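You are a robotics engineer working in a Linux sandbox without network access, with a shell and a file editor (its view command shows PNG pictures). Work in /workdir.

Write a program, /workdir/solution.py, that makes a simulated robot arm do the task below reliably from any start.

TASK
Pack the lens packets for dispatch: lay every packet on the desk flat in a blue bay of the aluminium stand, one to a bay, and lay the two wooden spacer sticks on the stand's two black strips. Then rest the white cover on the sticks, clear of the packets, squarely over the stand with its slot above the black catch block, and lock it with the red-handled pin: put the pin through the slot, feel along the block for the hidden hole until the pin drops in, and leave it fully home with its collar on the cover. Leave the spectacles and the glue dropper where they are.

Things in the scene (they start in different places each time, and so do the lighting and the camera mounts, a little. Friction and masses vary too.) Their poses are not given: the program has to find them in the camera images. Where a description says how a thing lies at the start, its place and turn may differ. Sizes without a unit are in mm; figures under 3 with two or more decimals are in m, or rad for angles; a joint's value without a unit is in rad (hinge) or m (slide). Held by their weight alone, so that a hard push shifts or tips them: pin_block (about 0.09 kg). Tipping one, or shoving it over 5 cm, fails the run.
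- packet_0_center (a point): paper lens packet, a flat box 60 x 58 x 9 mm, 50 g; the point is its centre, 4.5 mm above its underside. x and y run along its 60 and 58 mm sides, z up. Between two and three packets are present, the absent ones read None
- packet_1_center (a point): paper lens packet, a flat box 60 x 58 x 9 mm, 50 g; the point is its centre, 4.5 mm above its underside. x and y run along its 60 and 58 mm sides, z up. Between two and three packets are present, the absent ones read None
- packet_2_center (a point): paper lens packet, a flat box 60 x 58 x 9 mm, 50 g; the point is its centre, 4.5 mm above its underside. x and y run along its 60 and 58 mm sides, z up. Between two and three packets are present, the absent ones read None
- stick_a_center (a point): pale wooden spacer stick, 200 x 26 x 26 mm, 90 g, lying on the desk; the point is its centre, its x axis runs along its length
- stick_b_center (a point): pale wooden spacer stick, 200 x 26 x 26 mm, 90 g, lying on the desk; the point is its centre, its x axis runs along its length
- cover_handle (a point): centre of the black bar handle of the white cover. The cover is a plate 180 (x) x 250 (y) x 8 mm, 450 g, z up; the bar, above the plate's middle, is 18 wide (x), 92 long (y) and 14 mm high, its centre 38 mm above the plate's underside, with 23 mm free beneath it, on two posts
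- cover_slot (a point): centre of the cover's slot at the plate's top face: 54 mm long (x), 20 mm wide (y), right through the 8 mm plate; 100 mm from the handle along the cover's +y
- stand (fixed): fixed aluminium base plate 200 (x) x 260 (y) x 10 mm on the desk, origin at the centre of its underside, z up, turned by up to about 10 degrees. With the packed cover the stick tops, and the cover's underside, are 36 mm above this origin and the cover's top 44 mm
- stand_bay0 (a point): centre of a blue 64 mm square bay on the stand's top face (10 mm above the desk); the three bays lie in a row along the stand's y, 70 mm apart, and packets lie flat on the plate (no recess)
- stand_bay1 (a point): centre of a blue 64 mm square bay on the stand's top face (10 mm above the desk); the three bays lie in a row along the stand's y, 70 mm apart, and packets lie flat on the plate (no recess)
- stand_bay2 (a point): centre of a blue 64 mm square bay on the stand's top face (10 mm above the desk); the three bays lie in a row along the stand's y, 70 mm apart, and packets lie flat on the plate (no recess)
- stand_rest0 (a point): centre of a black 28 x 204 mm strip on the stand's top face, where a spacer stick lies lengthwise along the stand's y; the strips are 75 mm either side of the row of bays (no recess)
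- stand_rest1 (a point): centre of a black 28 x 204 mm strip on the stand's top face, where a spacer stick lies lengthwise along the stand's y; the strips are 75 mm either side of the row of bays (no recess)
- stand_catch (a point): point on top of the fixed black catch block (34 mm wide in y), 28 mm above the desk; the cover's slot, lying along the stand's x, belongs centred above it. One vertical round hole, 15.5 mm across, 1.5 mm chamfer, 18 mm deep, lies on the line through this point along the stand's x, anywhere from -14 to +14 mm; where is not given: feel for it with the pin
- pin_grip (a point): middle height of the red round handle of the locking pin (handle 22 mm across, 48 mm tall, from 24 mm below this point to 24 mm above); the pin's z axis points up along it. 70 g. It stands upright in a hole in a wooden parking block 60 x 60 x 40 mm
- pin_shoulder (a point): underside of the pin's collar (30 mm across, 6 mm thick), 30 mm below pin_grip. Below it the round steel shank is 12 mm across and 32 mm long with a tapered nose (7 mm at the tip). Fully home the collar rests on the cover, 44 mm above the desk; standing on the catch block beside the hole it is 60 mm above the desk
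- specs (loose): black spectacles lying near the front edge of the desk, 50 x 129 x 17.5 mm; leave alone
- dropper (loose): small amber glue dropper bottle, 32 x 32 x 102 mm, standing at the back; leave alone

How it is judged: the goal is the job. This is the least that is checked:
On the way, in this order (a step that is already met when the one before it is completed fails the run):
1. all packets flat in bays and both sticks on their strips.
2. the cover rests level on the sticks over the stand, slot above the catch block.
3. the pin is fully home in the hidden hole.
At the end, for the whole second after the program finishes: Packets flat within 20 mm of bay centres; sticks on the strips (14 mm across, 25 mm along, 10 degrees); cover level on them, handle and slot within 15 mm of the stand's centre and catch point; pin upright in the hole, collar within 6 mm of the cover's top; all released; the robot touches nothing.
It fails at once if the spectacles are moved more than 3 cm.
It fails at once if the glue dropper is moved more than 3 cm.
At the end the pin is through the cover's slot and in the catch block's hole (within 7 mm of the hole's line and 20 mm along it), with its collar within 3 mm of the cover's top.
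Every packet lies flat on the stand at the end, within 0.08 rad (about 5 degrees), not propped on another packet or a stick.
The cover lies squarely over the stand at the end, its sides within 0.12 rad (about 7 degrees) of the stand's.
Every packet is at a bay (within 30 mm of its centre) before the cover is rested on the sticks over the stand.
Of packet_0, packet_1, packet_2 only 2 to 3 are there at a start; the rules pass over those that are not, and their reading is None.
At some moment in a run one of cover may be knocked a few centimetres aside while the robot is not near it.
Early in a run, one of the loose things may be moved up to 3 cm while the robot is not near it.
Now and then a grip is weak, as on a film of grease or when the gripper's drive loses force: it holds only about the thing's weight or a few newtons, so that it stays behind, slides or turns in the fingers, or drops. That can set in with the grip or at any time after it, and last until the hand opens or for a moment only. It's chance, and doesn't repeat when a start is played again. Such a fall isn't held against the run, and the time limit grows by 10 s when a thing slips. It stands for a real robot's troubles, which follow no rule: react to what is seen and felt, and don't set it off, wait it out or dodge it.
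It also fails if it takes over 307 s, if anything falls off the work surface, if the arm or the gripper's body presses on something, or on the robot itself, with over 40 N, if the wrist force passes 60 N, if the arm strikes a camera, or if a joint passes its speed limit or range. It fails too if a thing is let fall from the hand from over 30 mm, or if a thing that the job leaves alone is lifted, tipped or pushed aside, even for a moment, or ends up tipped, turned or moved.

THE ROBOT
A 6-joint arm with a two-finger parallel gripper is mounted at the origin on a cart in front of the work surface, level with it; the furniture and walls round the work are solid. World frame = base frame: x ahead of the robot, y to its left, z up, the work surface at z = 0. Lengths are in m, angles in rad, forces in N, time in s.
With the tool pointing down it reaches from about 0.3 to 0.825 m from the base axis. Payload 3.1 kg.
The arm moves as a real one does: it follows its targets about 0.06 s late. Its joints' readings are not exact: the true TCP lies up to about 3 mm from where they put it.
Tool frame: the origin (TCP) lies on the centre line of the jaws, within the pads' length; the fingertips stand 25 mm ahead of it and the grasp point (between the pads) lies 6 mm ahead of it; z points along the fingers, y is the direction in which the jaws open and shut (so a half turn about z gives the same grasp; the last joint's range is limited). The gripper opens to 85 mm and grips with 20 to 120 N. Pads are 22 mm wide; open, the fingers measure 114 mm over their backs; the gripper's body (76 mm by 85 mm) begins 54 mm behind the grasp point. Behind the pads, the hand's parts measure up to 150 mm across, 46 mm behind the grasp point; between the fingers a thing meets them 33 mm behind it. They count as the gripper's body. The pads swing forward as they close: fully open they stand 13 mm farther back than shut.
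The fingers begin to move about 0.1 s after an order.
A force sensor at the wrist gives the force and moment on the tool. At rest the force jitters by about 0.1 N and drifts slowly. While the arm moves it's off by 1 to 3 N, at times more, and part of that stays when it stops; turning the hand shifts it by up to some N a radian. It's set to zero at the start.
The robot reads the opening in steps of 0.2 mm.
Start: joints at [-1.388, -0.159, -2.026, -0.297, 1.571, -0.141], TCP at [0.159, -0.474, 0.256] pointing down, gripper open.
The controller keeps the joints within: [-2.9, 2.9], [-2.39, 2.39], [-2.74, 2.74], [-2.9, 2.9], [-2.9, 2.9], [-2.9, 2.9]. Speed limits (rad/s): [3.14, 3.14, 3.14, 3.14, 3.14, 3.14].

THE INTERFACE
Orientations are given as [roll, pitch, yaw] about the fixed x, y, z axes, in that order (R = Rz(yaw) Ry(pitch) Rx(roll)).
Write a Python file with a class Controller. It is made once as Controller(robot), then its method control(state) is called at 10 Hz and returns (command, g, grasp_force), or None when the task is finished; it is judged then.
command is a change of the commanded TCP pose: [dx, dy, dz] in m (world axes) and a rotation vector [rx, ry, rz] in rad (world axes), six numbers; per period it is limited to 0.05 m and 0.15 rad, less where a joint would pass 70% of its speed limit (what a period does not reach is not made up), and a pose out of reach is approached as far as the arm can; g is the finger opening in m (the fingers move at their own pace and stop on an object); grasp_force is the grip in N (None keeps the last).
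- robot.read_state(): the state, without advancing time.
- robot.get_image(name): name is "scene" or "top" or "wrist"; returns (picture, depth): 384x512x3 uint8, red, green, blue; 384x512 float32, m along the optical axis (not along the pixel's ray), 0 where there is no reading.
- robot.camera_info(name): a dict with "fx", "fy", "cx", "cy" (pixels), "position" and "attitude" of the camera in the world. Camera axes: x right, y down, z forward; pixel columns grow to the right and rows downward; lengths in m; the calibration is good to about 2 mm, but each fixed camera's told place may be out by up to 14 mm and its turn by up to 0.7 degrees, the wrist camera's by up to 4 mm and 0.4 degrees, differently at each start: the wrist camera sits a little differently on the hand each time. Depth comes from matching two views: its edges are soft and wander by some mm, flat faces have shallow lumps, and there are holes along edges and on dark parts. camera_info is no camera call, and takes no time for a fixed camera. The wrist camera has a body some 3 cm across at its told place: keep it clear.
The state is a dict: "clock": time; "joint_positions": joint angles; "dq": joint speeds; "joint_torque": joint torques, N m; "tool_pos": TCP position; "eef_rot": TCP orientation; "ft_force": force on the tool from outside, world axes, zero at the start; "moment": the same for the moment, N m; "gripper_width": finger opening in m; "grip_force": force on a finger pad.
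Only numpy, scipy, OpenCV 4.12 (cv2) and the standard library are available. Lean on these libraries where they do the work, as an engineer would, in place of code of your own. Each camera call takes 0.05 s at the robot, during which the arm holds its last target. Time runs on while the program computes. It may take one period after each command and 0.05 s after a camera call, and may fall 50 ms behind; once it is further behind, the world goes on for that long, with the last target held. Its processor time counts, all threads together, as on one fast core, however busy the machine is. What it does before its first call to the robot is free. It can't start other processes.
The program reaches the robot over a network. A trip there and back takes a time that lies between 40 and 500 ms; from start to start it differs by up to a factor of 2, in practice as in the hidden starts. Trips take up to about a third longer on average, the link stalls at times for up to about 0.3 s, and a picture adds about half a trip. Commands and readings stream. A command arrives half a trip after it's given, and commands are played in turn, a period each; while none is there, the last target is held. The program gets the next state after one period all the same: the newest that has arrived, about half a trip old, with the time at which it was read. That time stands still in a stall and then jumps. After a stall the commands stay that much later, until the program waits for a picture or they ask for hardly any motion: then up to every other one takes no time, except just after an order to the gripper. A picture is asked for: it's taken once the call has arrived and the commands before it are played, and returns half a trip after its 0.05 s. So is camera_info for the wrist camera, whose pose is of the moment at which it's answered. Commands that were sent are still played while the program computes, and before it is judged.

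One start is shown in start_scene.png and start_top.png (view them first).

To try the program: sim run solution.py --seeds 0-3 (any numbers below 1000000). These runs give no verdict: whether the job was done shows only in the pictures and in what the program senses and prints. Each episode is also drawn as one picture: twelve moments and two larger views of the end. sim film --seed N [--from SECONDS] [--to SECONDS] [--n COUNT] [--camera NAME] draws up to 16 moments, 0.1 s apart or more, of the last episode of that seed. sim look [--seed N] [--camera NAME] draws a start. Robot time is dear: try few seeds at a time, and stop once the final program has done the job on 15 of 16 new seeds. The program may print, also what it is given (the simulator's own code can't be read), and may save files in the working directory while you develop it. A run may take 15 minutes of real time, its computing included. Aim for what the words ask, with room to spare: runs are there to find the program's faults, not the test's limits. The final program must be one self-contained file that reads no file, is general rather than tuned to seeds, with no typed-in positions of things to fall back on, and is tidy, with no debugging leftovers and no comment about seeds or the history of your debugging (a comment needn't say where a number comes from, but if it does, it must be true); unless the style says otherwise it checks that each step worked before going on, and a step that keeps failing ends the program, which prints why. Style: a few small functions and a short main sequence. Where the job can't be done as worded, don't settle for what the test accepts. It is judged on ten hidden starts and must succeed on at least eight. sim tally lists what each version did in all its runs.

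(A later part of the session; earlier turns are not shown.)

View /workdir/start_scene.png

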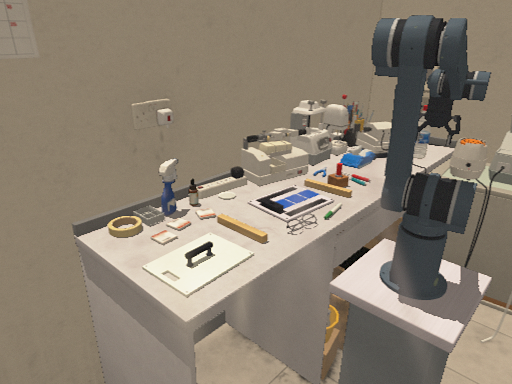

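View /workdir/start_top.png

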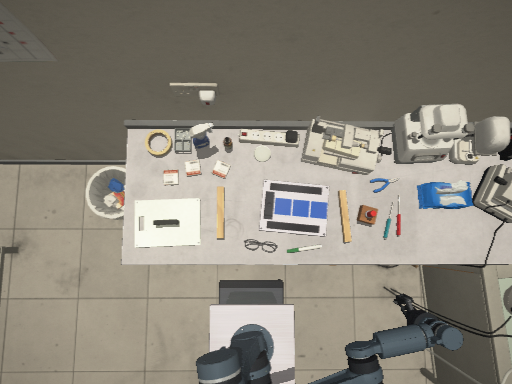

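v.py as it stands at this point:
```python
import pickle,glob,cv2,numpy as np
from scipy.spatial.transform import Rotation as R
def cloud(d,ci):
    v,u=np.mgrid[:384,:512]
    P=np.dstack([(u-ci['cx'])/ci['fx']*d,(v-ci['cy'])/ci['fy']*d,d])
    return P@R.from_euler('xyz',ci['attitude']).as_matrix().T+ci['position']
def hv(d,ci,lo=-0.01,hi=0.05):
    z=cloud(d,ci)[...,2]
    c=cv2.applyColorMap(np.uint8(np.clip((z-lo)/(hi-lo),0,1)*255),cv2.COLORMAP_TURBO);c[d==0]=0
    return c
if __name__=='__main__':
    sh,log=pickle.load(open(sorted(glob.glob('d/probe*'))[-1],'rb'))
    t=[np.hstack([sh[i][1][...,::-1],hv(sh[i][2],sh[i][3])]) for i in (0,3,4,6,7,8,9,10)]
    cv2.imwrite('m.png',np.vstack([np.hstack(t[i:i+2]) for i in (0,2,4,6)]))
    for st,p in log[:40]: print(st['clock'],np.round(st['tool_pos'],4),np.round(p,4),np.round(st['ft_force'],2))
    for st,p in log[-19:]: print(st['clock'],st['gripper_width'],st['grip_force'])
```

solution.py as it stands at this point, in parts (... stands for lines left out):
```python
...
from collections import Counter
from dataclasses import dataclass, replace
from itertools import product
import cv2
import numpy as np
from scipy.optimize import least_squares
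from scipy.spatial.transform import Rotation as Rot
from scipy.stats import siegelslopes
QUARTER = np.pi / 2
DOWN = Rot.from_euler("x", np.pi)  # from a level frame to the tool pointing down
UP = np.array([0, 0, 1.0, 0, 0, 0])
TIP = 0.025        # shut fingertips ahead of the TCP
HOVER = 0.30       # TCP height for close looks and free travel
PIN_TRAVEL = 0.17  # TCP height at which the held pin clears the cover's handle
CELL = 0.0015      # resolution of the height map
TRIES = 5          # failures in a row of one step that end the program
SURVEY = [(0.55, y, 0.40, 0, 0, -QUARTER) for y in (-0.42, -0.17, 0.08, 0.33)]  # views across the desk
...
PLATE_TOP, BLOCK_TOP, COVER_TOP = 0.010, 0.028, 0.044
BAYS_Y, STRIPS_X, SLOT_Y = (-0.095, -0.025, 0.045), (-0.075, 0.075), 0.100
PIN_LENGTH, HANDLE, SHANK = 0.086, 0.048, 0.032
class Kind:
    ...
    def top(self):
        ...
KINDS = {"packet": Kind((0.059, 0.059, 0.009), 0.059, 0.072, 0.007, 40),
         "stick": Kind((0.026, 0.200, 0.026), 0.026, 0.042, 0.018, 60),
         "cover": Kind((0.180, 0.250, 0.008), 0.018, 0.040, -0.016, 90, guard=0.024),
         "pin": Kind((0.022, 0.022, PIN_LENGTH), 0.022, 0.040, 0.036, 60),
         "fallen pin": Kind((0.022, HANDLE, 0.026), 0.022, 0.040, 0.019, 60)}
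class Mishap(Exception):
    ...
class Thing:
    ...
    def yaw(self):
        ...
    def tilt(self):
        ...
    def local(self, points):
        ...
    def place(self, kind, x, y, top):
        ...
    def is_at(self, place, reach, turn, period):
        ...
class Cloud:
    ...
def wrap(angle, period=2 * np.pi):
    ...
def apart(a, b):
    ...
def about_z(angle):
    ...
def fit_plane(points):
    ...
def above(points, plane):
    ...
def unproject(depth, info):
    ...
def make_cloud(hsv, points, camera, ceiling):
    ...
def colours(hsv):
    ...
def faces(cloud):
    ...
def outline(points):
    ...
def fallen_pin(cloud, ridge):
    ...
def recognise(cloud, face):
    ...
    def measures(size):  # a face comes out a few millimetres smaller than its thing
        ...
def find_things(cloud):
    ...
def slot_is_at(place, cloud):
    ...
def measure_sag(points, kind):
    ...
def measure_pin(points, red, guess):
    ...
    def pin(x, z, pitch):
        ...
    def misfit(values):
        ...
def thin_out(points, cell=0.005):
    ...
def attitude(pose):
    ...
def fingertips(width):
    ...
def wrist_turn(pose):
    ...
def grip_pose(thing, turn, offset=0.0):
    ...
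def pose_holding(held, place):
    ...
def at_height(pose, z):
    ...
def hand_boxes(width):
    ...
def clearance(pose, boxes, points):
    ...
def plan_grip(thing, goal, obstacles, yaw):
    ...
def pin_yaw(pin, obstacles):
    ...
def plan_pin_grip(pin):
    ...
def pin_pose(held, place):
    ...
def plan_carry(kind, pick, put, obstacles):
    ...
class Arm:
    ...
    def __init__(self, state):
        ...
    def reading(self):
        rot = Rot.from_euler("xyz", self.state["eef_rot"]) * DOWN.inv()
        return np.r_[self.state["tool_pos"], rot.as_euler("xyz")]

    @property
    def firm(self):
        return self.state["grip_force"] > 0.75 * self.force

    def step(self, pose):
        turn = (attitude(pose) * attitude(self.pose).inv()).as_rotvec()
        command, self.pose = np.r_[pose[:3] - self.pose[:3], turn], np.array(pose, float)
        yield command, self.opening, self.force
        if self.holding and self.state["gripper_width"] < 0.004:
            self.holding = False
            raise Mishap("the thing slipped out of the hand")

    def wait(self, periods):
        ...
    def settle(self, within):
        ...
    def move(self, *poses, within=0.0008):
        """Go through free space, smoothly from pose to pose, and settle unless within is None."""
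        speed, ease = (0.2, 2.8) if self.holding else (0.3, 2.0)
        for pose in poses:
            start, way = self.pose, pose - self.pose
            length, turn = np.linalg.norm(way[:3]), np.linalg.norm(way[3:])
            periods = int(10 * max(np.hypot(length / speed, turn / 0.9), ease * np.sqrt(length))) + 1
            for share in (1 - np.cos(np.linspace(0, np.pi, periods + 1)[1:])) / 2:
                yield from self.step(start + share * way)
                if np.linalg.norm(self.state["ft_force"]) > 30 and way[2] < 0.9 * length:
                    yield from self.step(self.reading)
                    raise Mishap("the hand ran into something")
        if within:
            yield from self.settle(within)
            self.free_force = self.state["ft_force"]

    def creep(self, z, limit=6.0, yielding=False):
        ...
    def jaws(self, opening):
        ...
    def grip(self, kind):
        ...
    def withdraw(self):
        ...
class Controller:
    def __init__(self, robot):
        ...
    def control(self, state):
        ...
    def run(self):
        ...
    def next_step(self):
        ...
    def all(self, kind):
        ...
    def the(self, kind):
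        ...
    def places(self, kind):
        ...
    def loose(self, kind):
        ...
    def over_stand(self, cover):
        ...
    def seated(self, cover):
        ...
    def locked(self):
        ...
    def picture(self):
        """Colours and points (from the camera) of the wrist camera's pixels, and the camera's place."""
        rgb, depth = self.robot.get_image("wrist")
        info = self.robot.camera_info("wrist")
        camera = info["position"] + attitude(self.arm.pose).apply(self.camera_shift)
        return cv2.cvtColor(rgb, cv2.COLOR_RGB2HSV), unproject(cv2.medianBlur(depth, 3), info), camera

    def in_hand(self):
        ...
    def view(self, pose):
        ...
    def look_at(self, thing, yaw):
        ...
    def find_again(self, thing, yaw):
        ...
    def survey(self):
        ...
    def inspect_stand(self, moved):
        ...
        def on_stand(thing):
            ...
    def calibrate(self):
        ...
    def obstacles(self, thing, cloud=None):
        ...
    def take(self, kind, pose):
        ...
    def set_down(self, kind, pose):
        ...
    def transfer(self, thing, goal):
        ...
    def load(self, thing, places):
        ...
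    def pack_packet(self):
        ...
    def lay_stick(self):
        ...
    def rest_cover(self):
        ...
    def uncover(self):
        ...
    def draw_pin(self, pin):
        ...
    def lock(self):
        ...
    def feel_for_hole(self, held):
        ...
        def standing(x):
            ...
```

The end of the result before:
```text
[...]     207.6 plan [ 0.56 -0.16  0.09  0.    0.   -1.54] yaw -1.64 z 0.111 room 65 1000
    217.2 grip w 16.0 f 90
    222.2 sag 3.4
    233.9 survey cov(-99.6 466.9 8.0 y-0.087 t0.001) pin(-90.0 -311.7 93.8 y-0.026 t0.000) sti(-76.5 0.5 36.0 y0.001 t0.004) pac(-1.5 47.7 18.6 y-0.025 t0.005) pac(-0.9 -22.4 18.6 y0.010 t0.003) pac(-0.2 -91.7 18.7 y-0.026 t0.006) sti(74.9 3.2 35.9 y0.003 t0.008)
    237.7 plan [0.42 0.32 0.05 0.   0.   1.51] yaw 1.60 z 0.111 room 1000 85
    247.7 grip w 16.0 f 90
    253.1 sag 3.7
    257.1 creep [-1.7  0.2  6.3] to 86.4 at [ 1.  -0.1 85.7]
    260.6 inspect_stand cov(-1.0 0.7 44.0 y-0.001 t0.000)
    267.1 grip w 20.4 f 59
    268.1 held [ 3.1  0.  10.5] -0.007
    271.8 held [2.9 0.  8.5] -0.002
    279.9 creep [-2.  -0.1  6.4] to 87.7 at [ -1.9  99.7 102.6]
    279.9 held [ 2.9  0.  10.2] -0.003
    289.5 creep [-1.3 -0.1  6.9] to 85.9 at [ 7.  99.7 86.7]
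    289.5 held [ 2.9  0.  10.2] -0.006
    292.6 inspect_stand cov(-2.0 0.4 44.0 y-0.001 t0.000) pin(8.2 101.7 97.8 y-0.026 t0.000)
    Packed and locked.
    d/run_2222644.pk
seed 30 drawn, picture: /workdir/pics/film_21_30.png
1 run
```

```bash
cd /workdir; python3 - <<'E'
s=open('solution.py').read()
a='''        info = self.robot.camera_info("wrist")
'''
assert s.count(a)==1
s=s.replace(a,a+'''        self.arm.state = self.robot.read_state()
''')
open('solution.py','w').write(s)
E
sim run solution.py --seeds 100-103
```

```text
seed 100: ran (167.98 s, 1.31 s of it while the program computed)
  peaks (forces smoothed over 0.04 s; joint_speed as a share of its limit): {'wrist_N': 27.61, 'joint_speed': 0.51}
  printed:
    Packed and locked.
seed 101: ran (188.22 s, 1.43 s of it while the program computed)
  peaks (forces smoothed over 0.04 s; joint_speed as a share of its limit): {'wrist_N': 27.6, 'joint_speed': 0.53}
  printed:
    Packed and locked.
seed 102: ran (145.19 s, 1.22 s of it while the program computed)
  peaks (forces smoothed over 0.04 s; joint_speed as a share of its limit): {'wrist_N': 23.08, 'joint_speed': 0.48}
  printed:
    Packed and locked.
seed 103: ran (226.6 s, 1.84 s of it while the program computed)
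  peaks (forces smoothed over 0.04 s; joint_speed as a share of its limit): {'wrist_N': 19.08, 'joint_speed': 0.49}
  printed:
    lock: the grip on the pin is weak
    Packed and locked.
seed 100 drawn, picture: /workdir/pics/film_25_100.png
seed 101 drawn, picture: /workdir/pics/film_25_101.png
seed 102 drawn, picture: /workdir/pics/film_25_102.png
seed 103 drawn, picture: /workdir/pics/film_25_103.png
4 run
```

```bash
cd /workdir; cat > mont.py <<'E'
import cv2,sys,glob,numpy as np
t=[]
for s in sys.argv[1:]:
    I=cv2.imread(sorted(glob.glob(f'pics/film_*_{s}.png'))[-1])
    first=cv2.resize(np.vstack([I[:225,:300],I[450:675,:300]]),(300,450))
    a=np.hstack([first,I[675:,:600],cv2.resize(I[790:1015,730:1080],(700,450))]);cv2.putText(a,s,(320,60),0,1,(0,0,255),2);t.append(a)
cv2.imwrite('m.png',np.vstack(t))
E
python3 mont.py 100 101 102 103
```

View /workdir/m.png

```bash
cd /workdir; sim run solution.py --seeds 104-107
```

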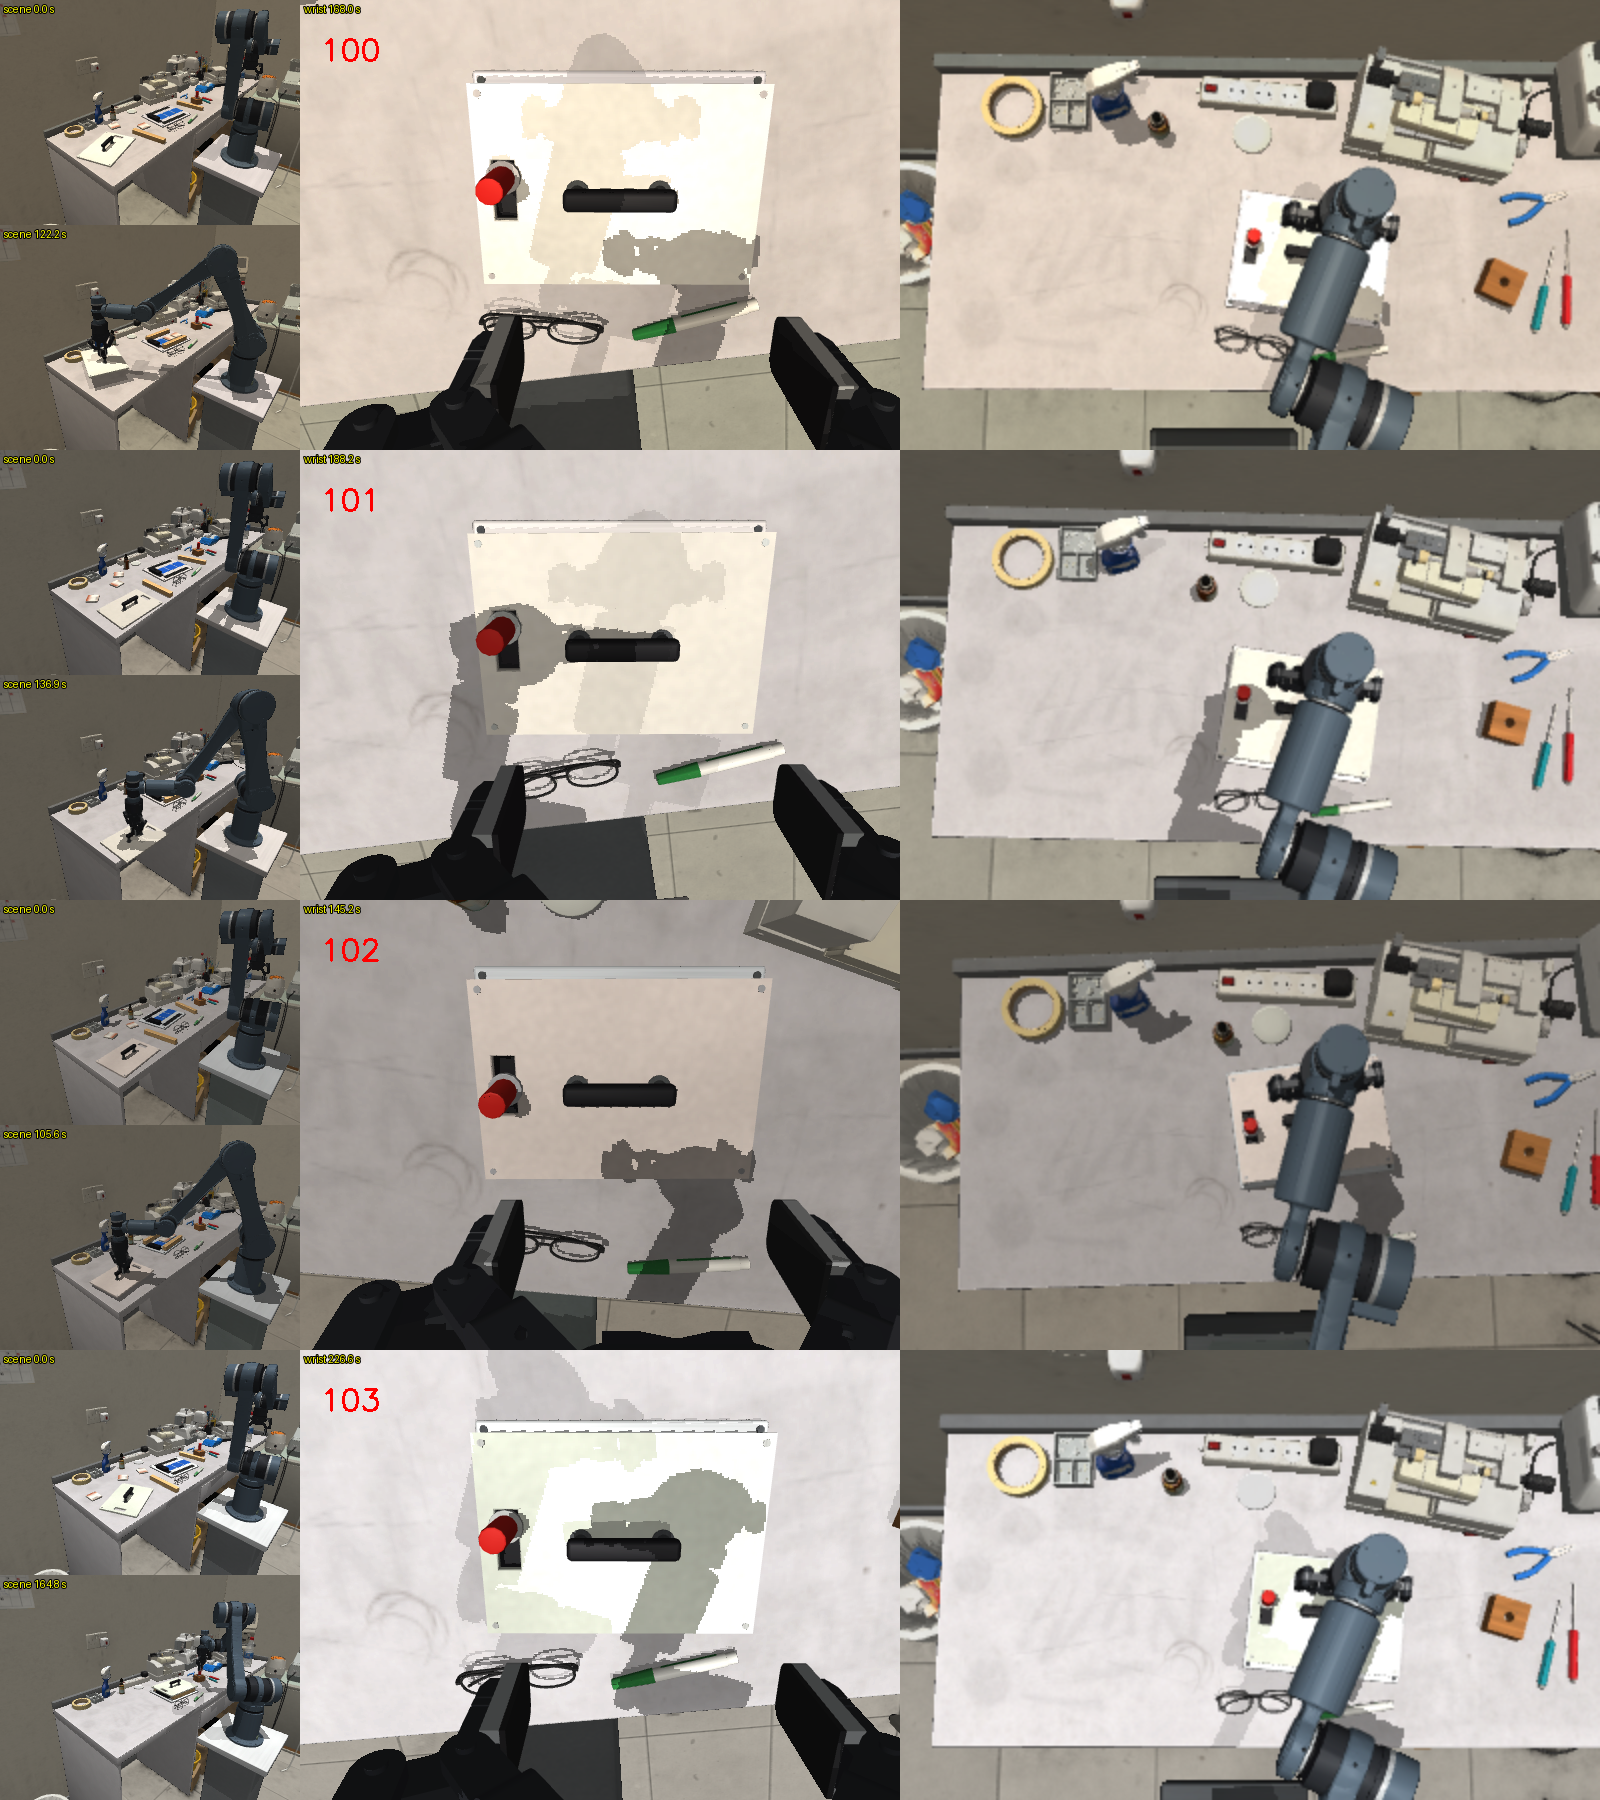

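```text
seed 104: ran (152.68 s, 1.3 s of it while the program computed)
  peaks (forces smoothed over 0.04 s; joint_speed as a share of its limit): {'wrist_N': 28.06, 'joint_speed': 0.5}
  printed:
    Packed and locked.
seed 105: ran (158.12 s, 0.92 s of it while the program computed)
  peaks (forces smoothed over 0.04 s; joint_speed as a share of its limit): {'wrist_N': 28.66, 'joint_speed': 0.49}
  printed:
    Packed and locked.
seed 106: ran (198.11 s, 1.82 s of it while the program computed)
  peaks (forces smoothed over 0.04 s; joint_speed as a share of its limit): {'wrist_N': 21.94, 'joint_speed': 0.49}
  printed:
    lay_stick: the jaws got no proper grip
    Packed and locked.
seed 107: ran (197.49 s, 1.17 s of it while the program computed)
  peaks (forces smoothed over 0.04 s; joint_speed as a share of its limit): {'wrist_N': 22.92, 'joint_speed': 0.51}
  printed:
    lock: the hand ran into something
    Packed and locked.
seed 104 drawn, picture: /workdir/pics/film_29_104.png
seed 105 drawn, picture: /workdir/pics/film_29_105.png
seed 106 drawn, picture: /workdir/pics/film_29_106.png
seed 107 drawn, picture: /workdir/pics/film_29_107.png
4 run
```

```bash
cd /workdir; sim film --seed 107 --from 135 --to 180 --n 16 --camera wrist
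```

View /workdir/pics/film_29_107.png

View /workdir/pics/film_29_106.png

```text
picture: /workdir/pics/part_4_107.png
```

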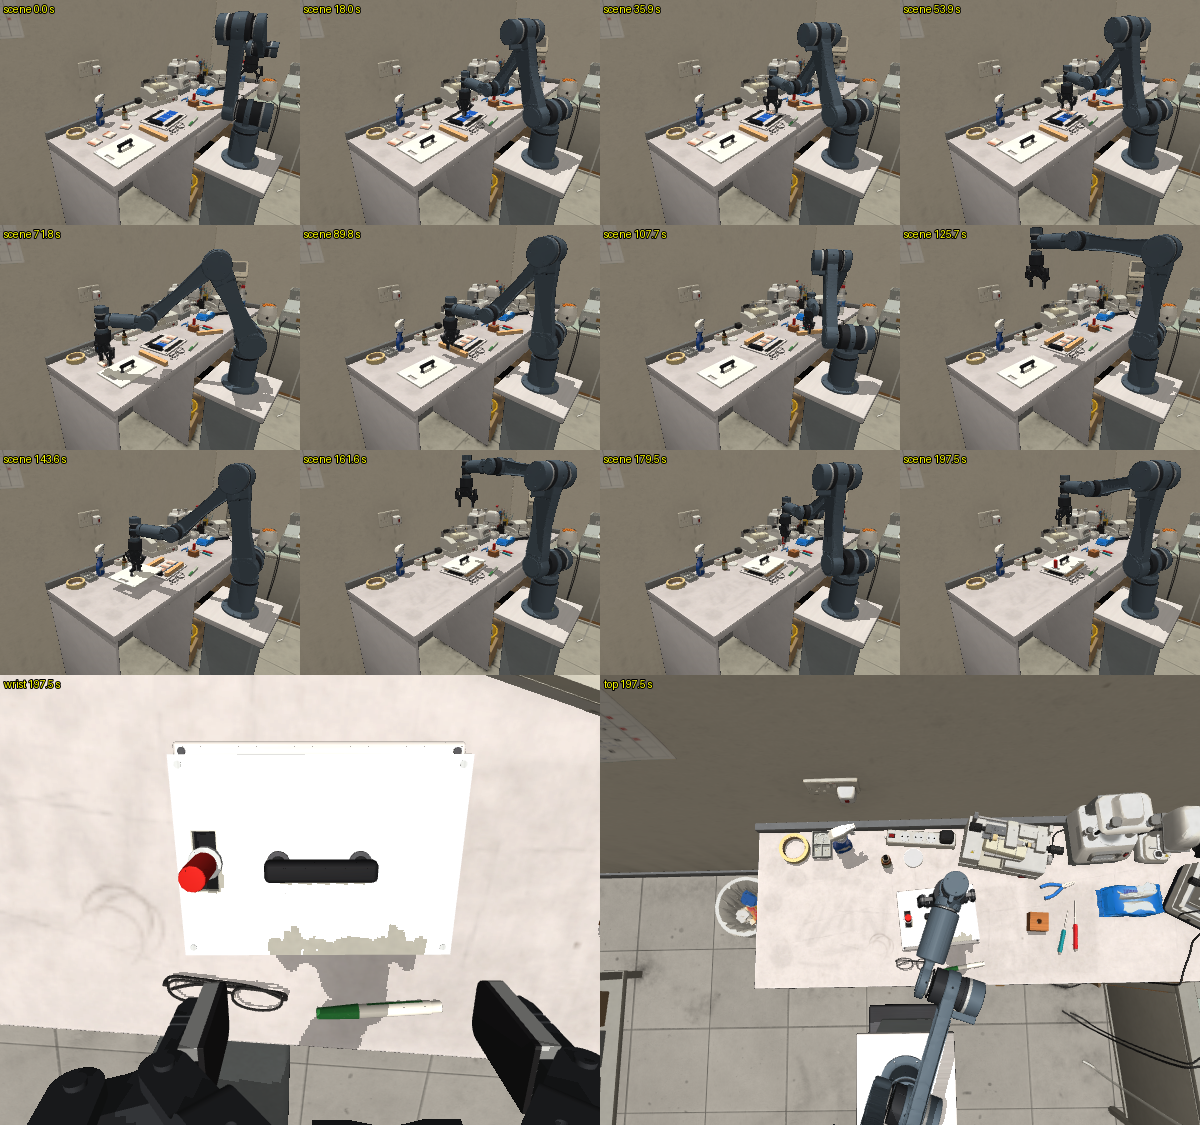

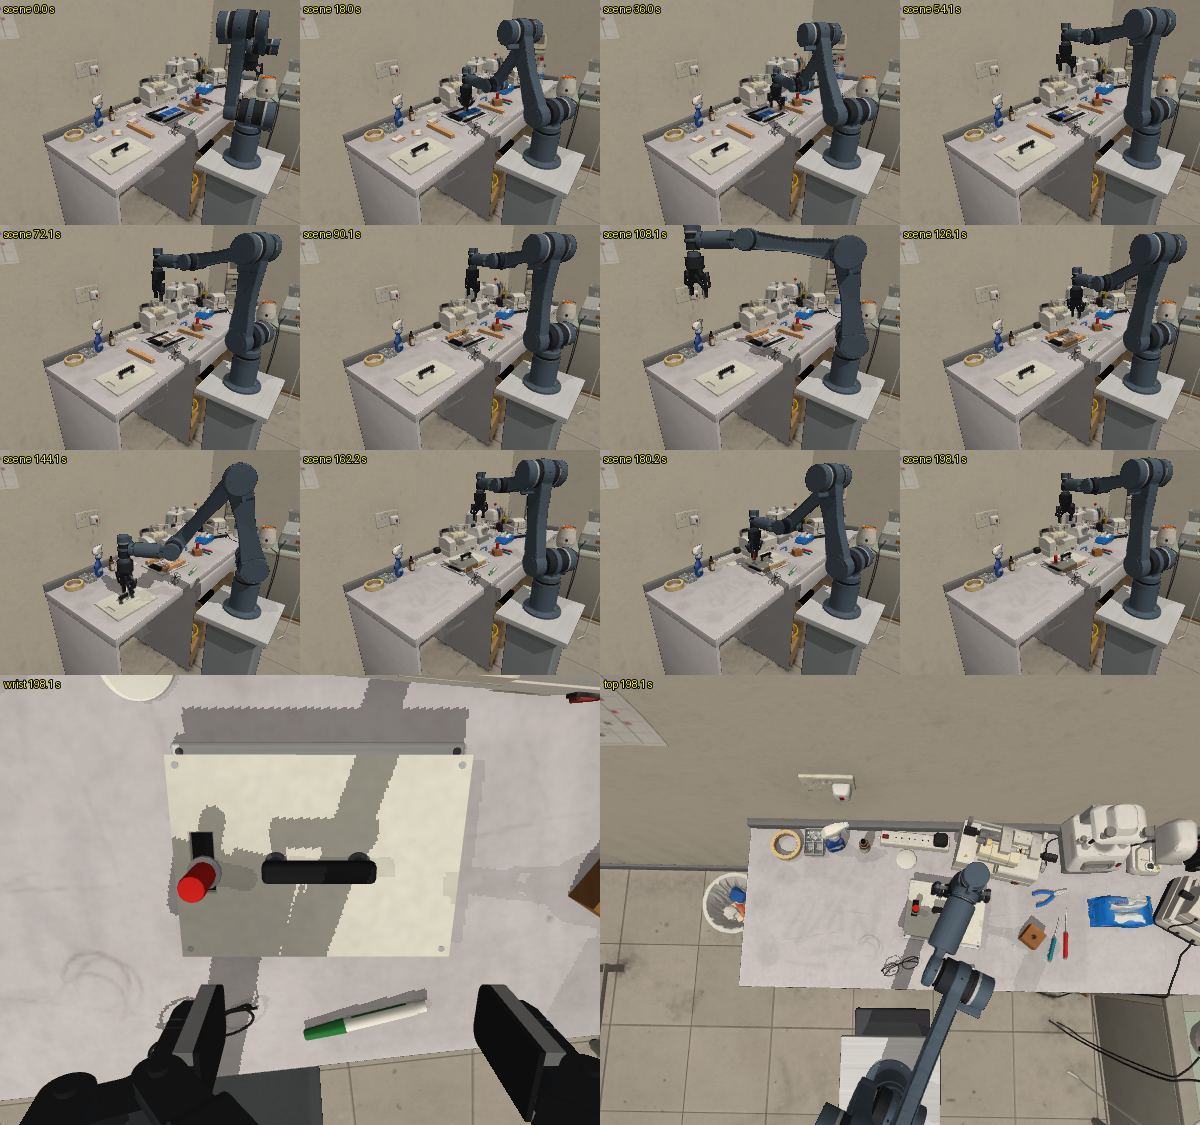

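```bash
cd /workdir; sim film --seed 107 --from 150 --to 159 --n 16 --camera wrist; sim film --seed 106 --from 94 --to 101.5 --n 16 --camera wrist
```

View /workdir/pics/part_5_107.png

View /workdir/pics/part_6_106.png

```text
picture: /workdir/pics/part_5_107.png
picture: /workdir/pics/part_6_106.png
```

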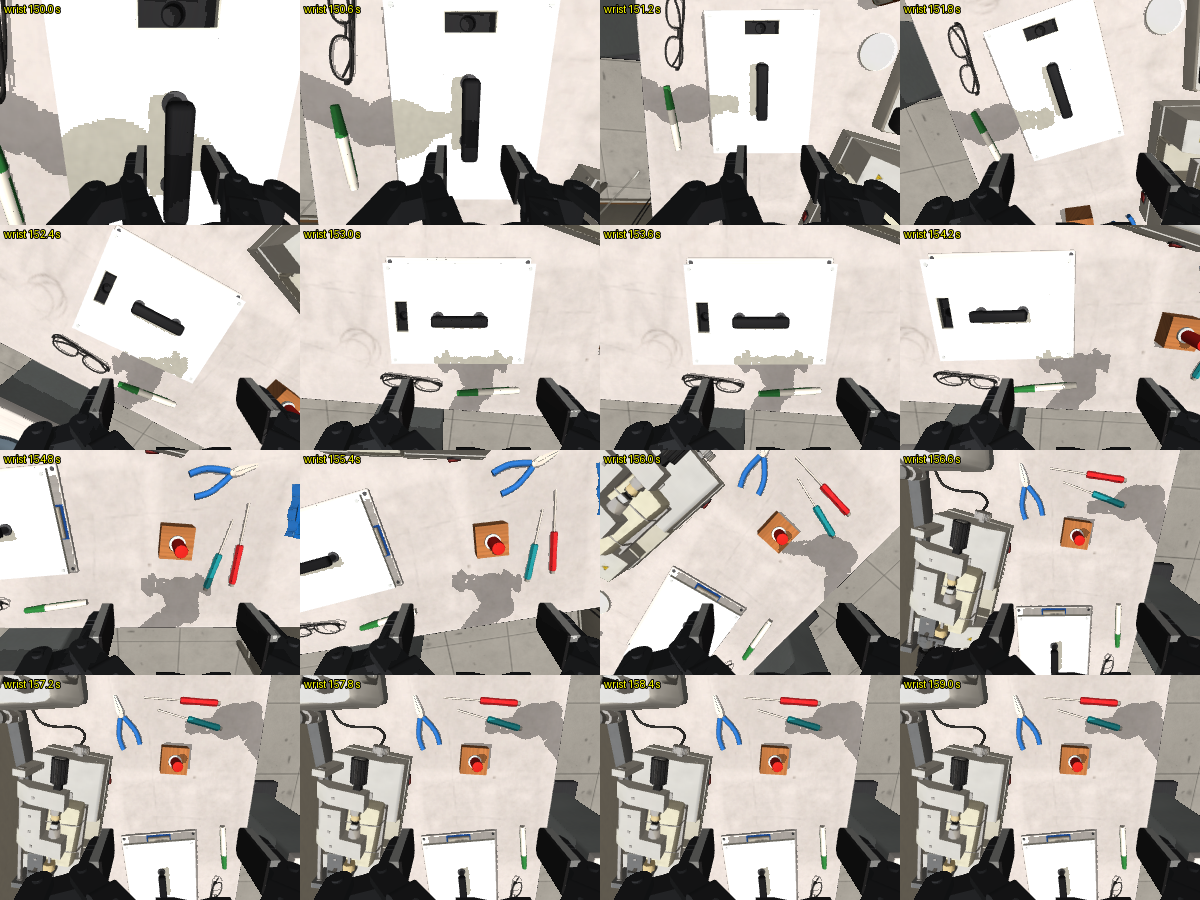

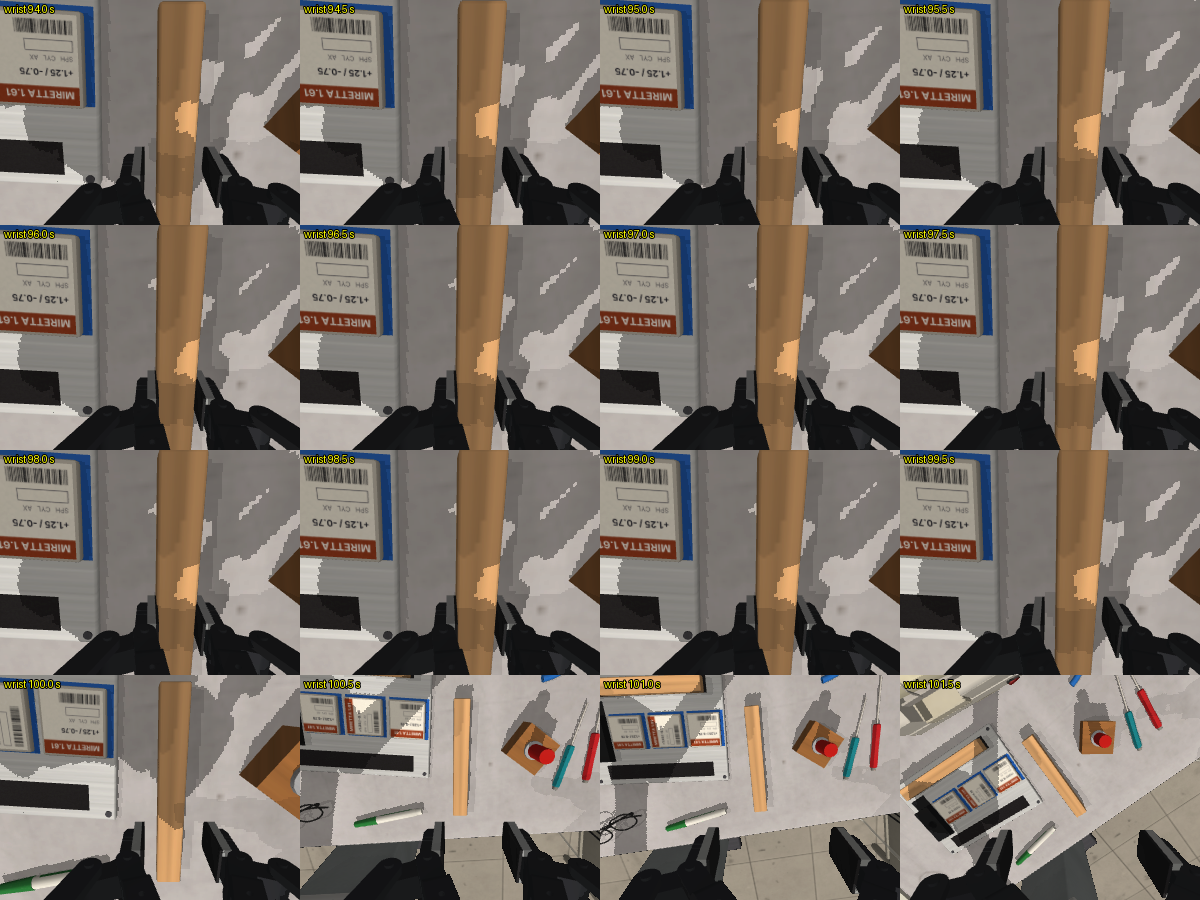

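```bash
cd /workdir; python3 - <<'E'
s=open('solution.py').read()
def rep(a,b):
    global s
    assert s.count(a)==1,a
    s=s.replace(a,b)
rep('''                yield from self.step(start + share * way)
                if np.linalg.norm(self.state["ft_force"]) > 30 and way[2] < 0.9 * length:
''','''                before = self.state
                yield from self.step(start + share * way)
                if self.pressed_since(before) and way[2] < 0.9 * length:
''')
rep('''    def step(self, pose):''','''    def pressed_since(self, before):
        """Whether two separate readings show a high force; a single one may be a mere jerk."""
        forces = np.linalg.norm([before["ft_force"], self.state["ft_force"]], axis=1)
        return self.state["clock"] > before["clock"] and forces.min() > 30

    def step(self, pose):''')
open('solution.py','w').write(s)
E
sim run solution.py --seeds 200-203; python3 mont.py 200 201 202 203
```

View /workdir/m.png

```text
seed 200: ran (176.45 s, 1.23 s of it while the program computed)
  peaks (forces smoothed over 0.04 s; joint_speed as a share of its limit): {'wrist_N': 18.68, 'joint_speed': 0.47}
  printed:
    rest_cover: the thing slipped out of the hand
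    Packed and locked.
seed 201: ran (76.05 s, 1.64 s of it while the program computed)
  peaks (forces smoothed over 0.04 s; joint_speed as a share of its limit): {'wrist_N': 24.43, 'joint_speed': 0.46}
  printed:
    pack_packet: the packet is not where it was
    survey: the cover is not to be seen
    survey: the cover is not to be seen
    survey: the cover is not to be seen
    survey: the cover is not to be seen
    survey: the cover is not to be seen
    Giving up: survey failed 5 times.
seed 202: ran (200.33 s, 2.1 s of it while the program computed)
  peaks (forces smoothed over 0.04 s; joint_speed as a share of its limit): {'wrist_N': 20.28, 'joint_speed': 0.47}
  printed:
    pack_packet: the grip on the packet is weak
    Packed and locked.
seed 203: ran (152.55 s, 0.91 s of it while the program computed)
  peaks (forces smoothed over 0.04 s; joint_speed as a share of its limit): {'wrist_N': 20.43, 'joint_speed': 0.44}
  printed:
    Packed and locked.
seed 200 drawn, picture: /workdir/pics/film_33_200.png
seed 201 drawn, picture: /workdir/pics/film_33_201.png
seed 202 drawn, picture: /workdir/pics/film_33_202.png
seed 203 drawn, picture: /workdir/pics/film_33_203.png
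4 run
```

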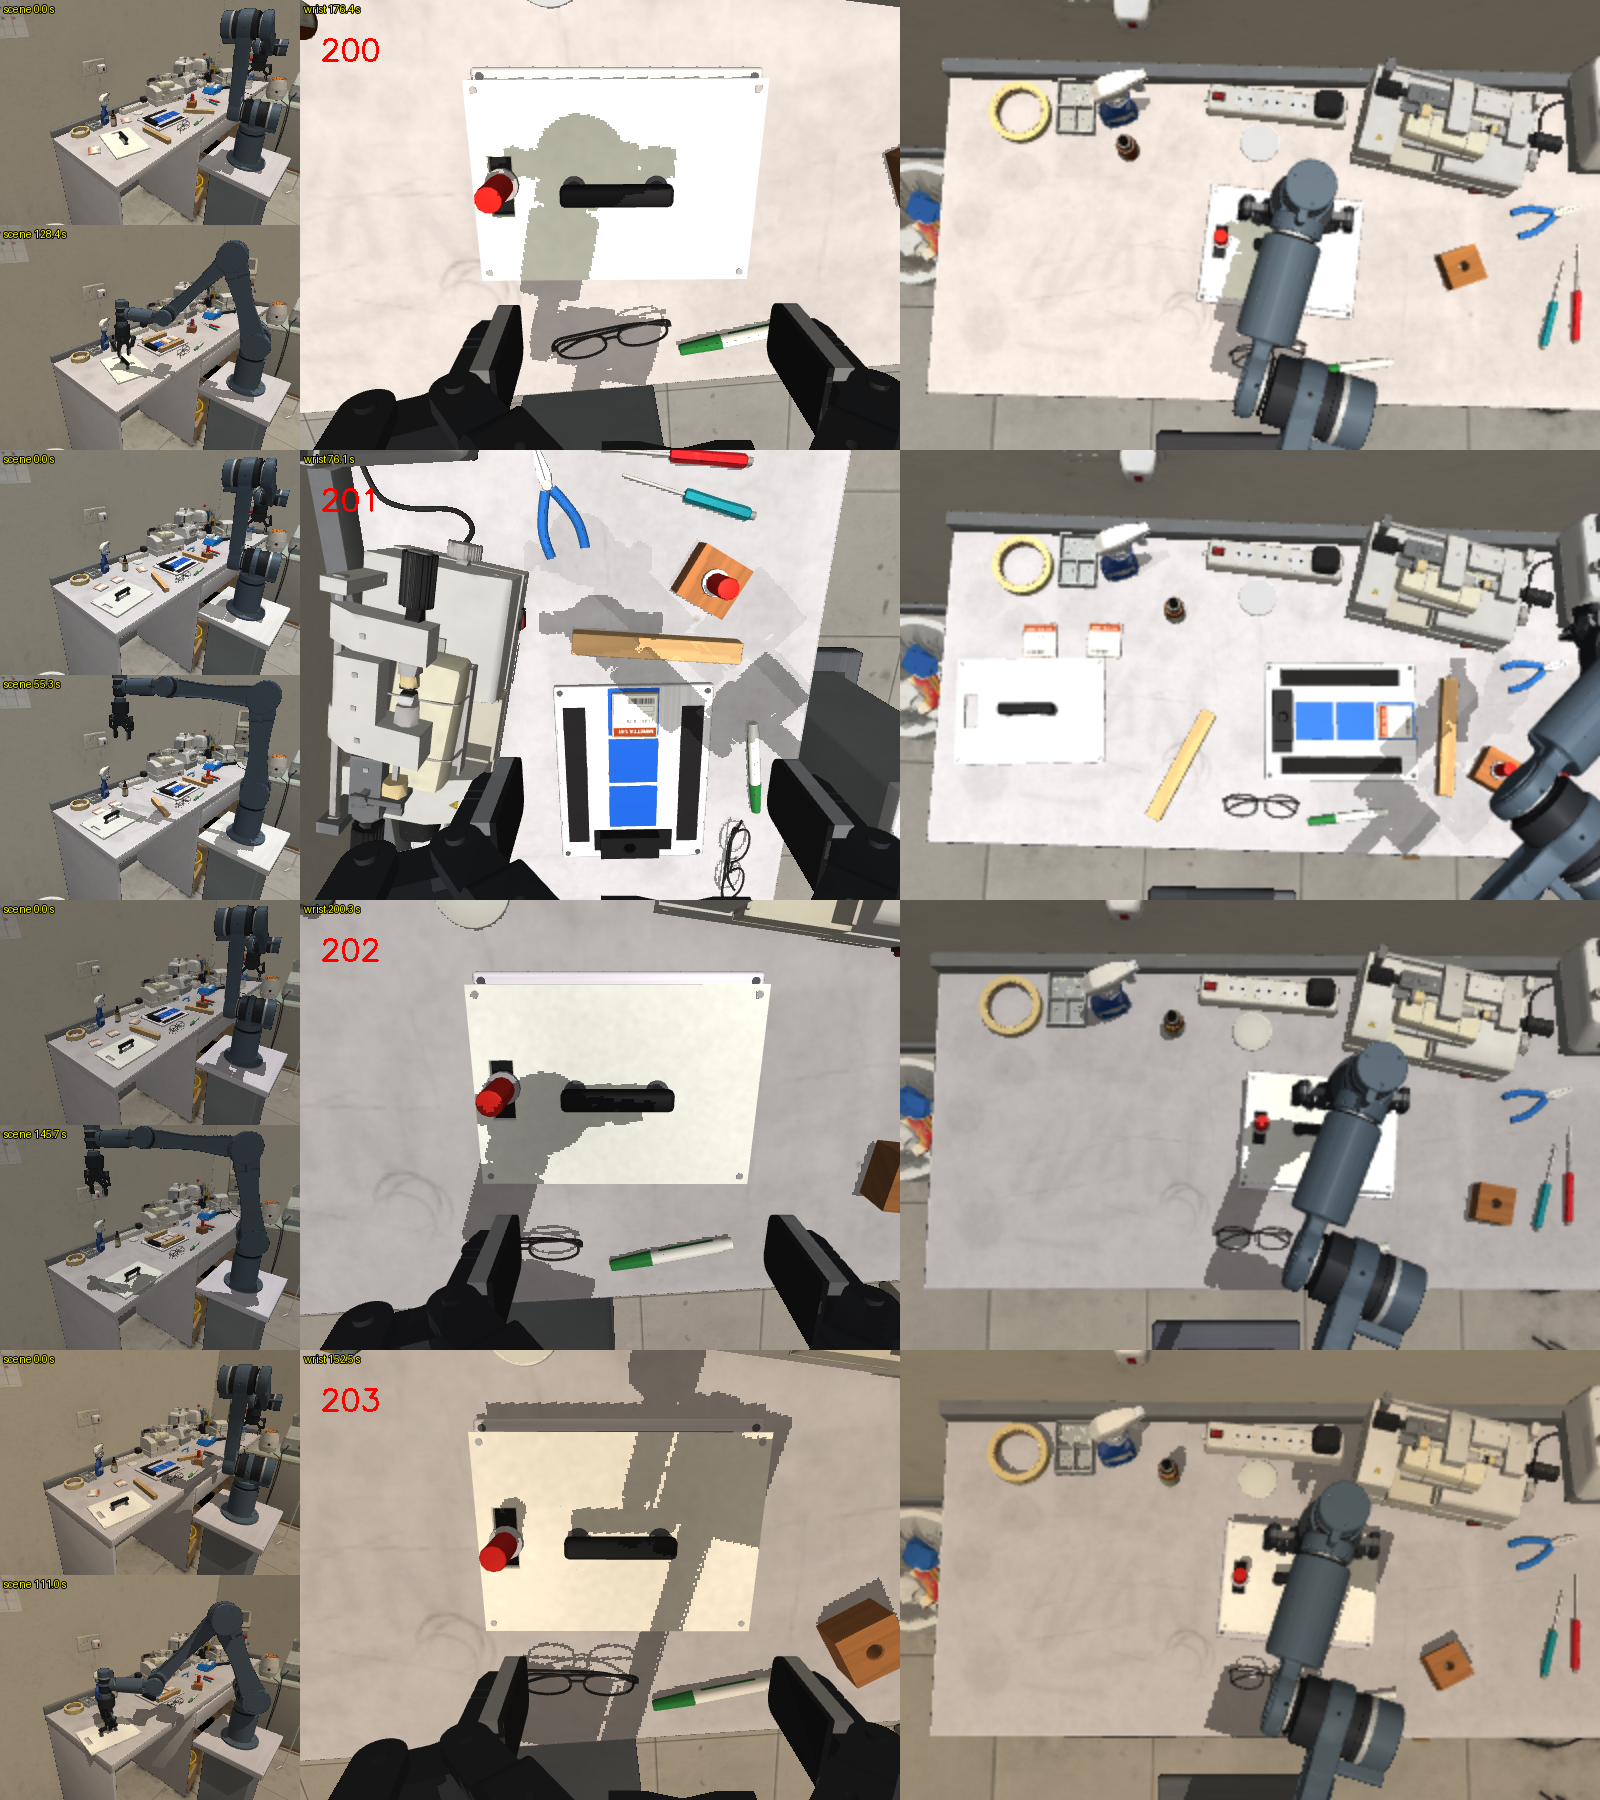

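```bash
cd /workdir; cat > f.py <<'E'
from v import *
import solution as S
from scipy.cluster.hierarchy import fclusterdata
np.set_printoptions(precision=1,suppress=True,linewidth=170)
for f in sorted(glob.glob('d/probe*')):
  sh,log=pickle.load(open(f,'rb'))
  for n,im,d,ci,st in sh:
    if n!='wrist' or st['tool_pos'][2]<0.2 or st['tool_pos'][0]<0.3:continue
    c=S.make_cloud(cv2.cvtColor(im,cv2.COLOR_RGB2HSV),S.unproject(cv2.medianBlur(d,3),ci),ci['position'],st['tool_pos'][2]-0.085)
    for a in S.faces(c):
        t=S.recognise(c,a)
        if t and t.kind=='packet':
            r=c.points[a][S.colours(c.hsv[a])[0]]
            ce,si,an=cv2.minAreaRect(np.float32(t.local(r)[:,:2]*1e3))
            print(round(st['tool_pos'][2],2),len(r),np.array(ce),np.sort(si),round((an+45)%90-45,1),[np.bincount(fclusterdata(r[:,:2],x,'distance'))[1:] for x in (0.004,0.005)])
E
python3 f.py
```

```text
0.26 497 [ -0.7 -20.9] [11.5 52.3] 0.1 [array([497]), array([497])]
0.26 454 [ 0.7 21.4] [11.3 52. ] -0.5 [array([454]), array([454])]
0.26 554 [  0.1 -21.4] [11.5 52. ] 0.5 [array([554]), array([554])]
0.4 155 [-1.  21.2] [11.2 51. ] 0.7 [array([155]), array([155])]
0.4 123 [-0.5 21.3] [10.6 50.8] 0.0 [array([123]), array([123])]
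0.4 190 [ -0.7 -21.8] [10.4 51. ] -0.7 [array([190]), array([190])]
0.4 245 [-0.9 21.3] [11.3 51. ] 1.3 [array([245]), array([245])]
0.4 177 [-1.1 22. ] [10.6 50.9] 0.4 [array([177]), array([177])]
0.4 274 [ 0.3 21.2] [11.  51.5] -0.9 [array([274]), array([274])]
0.4 280 [ 0.3 21.6] [11.2 50.8] -1.3 [array([280]), array([280])]
```

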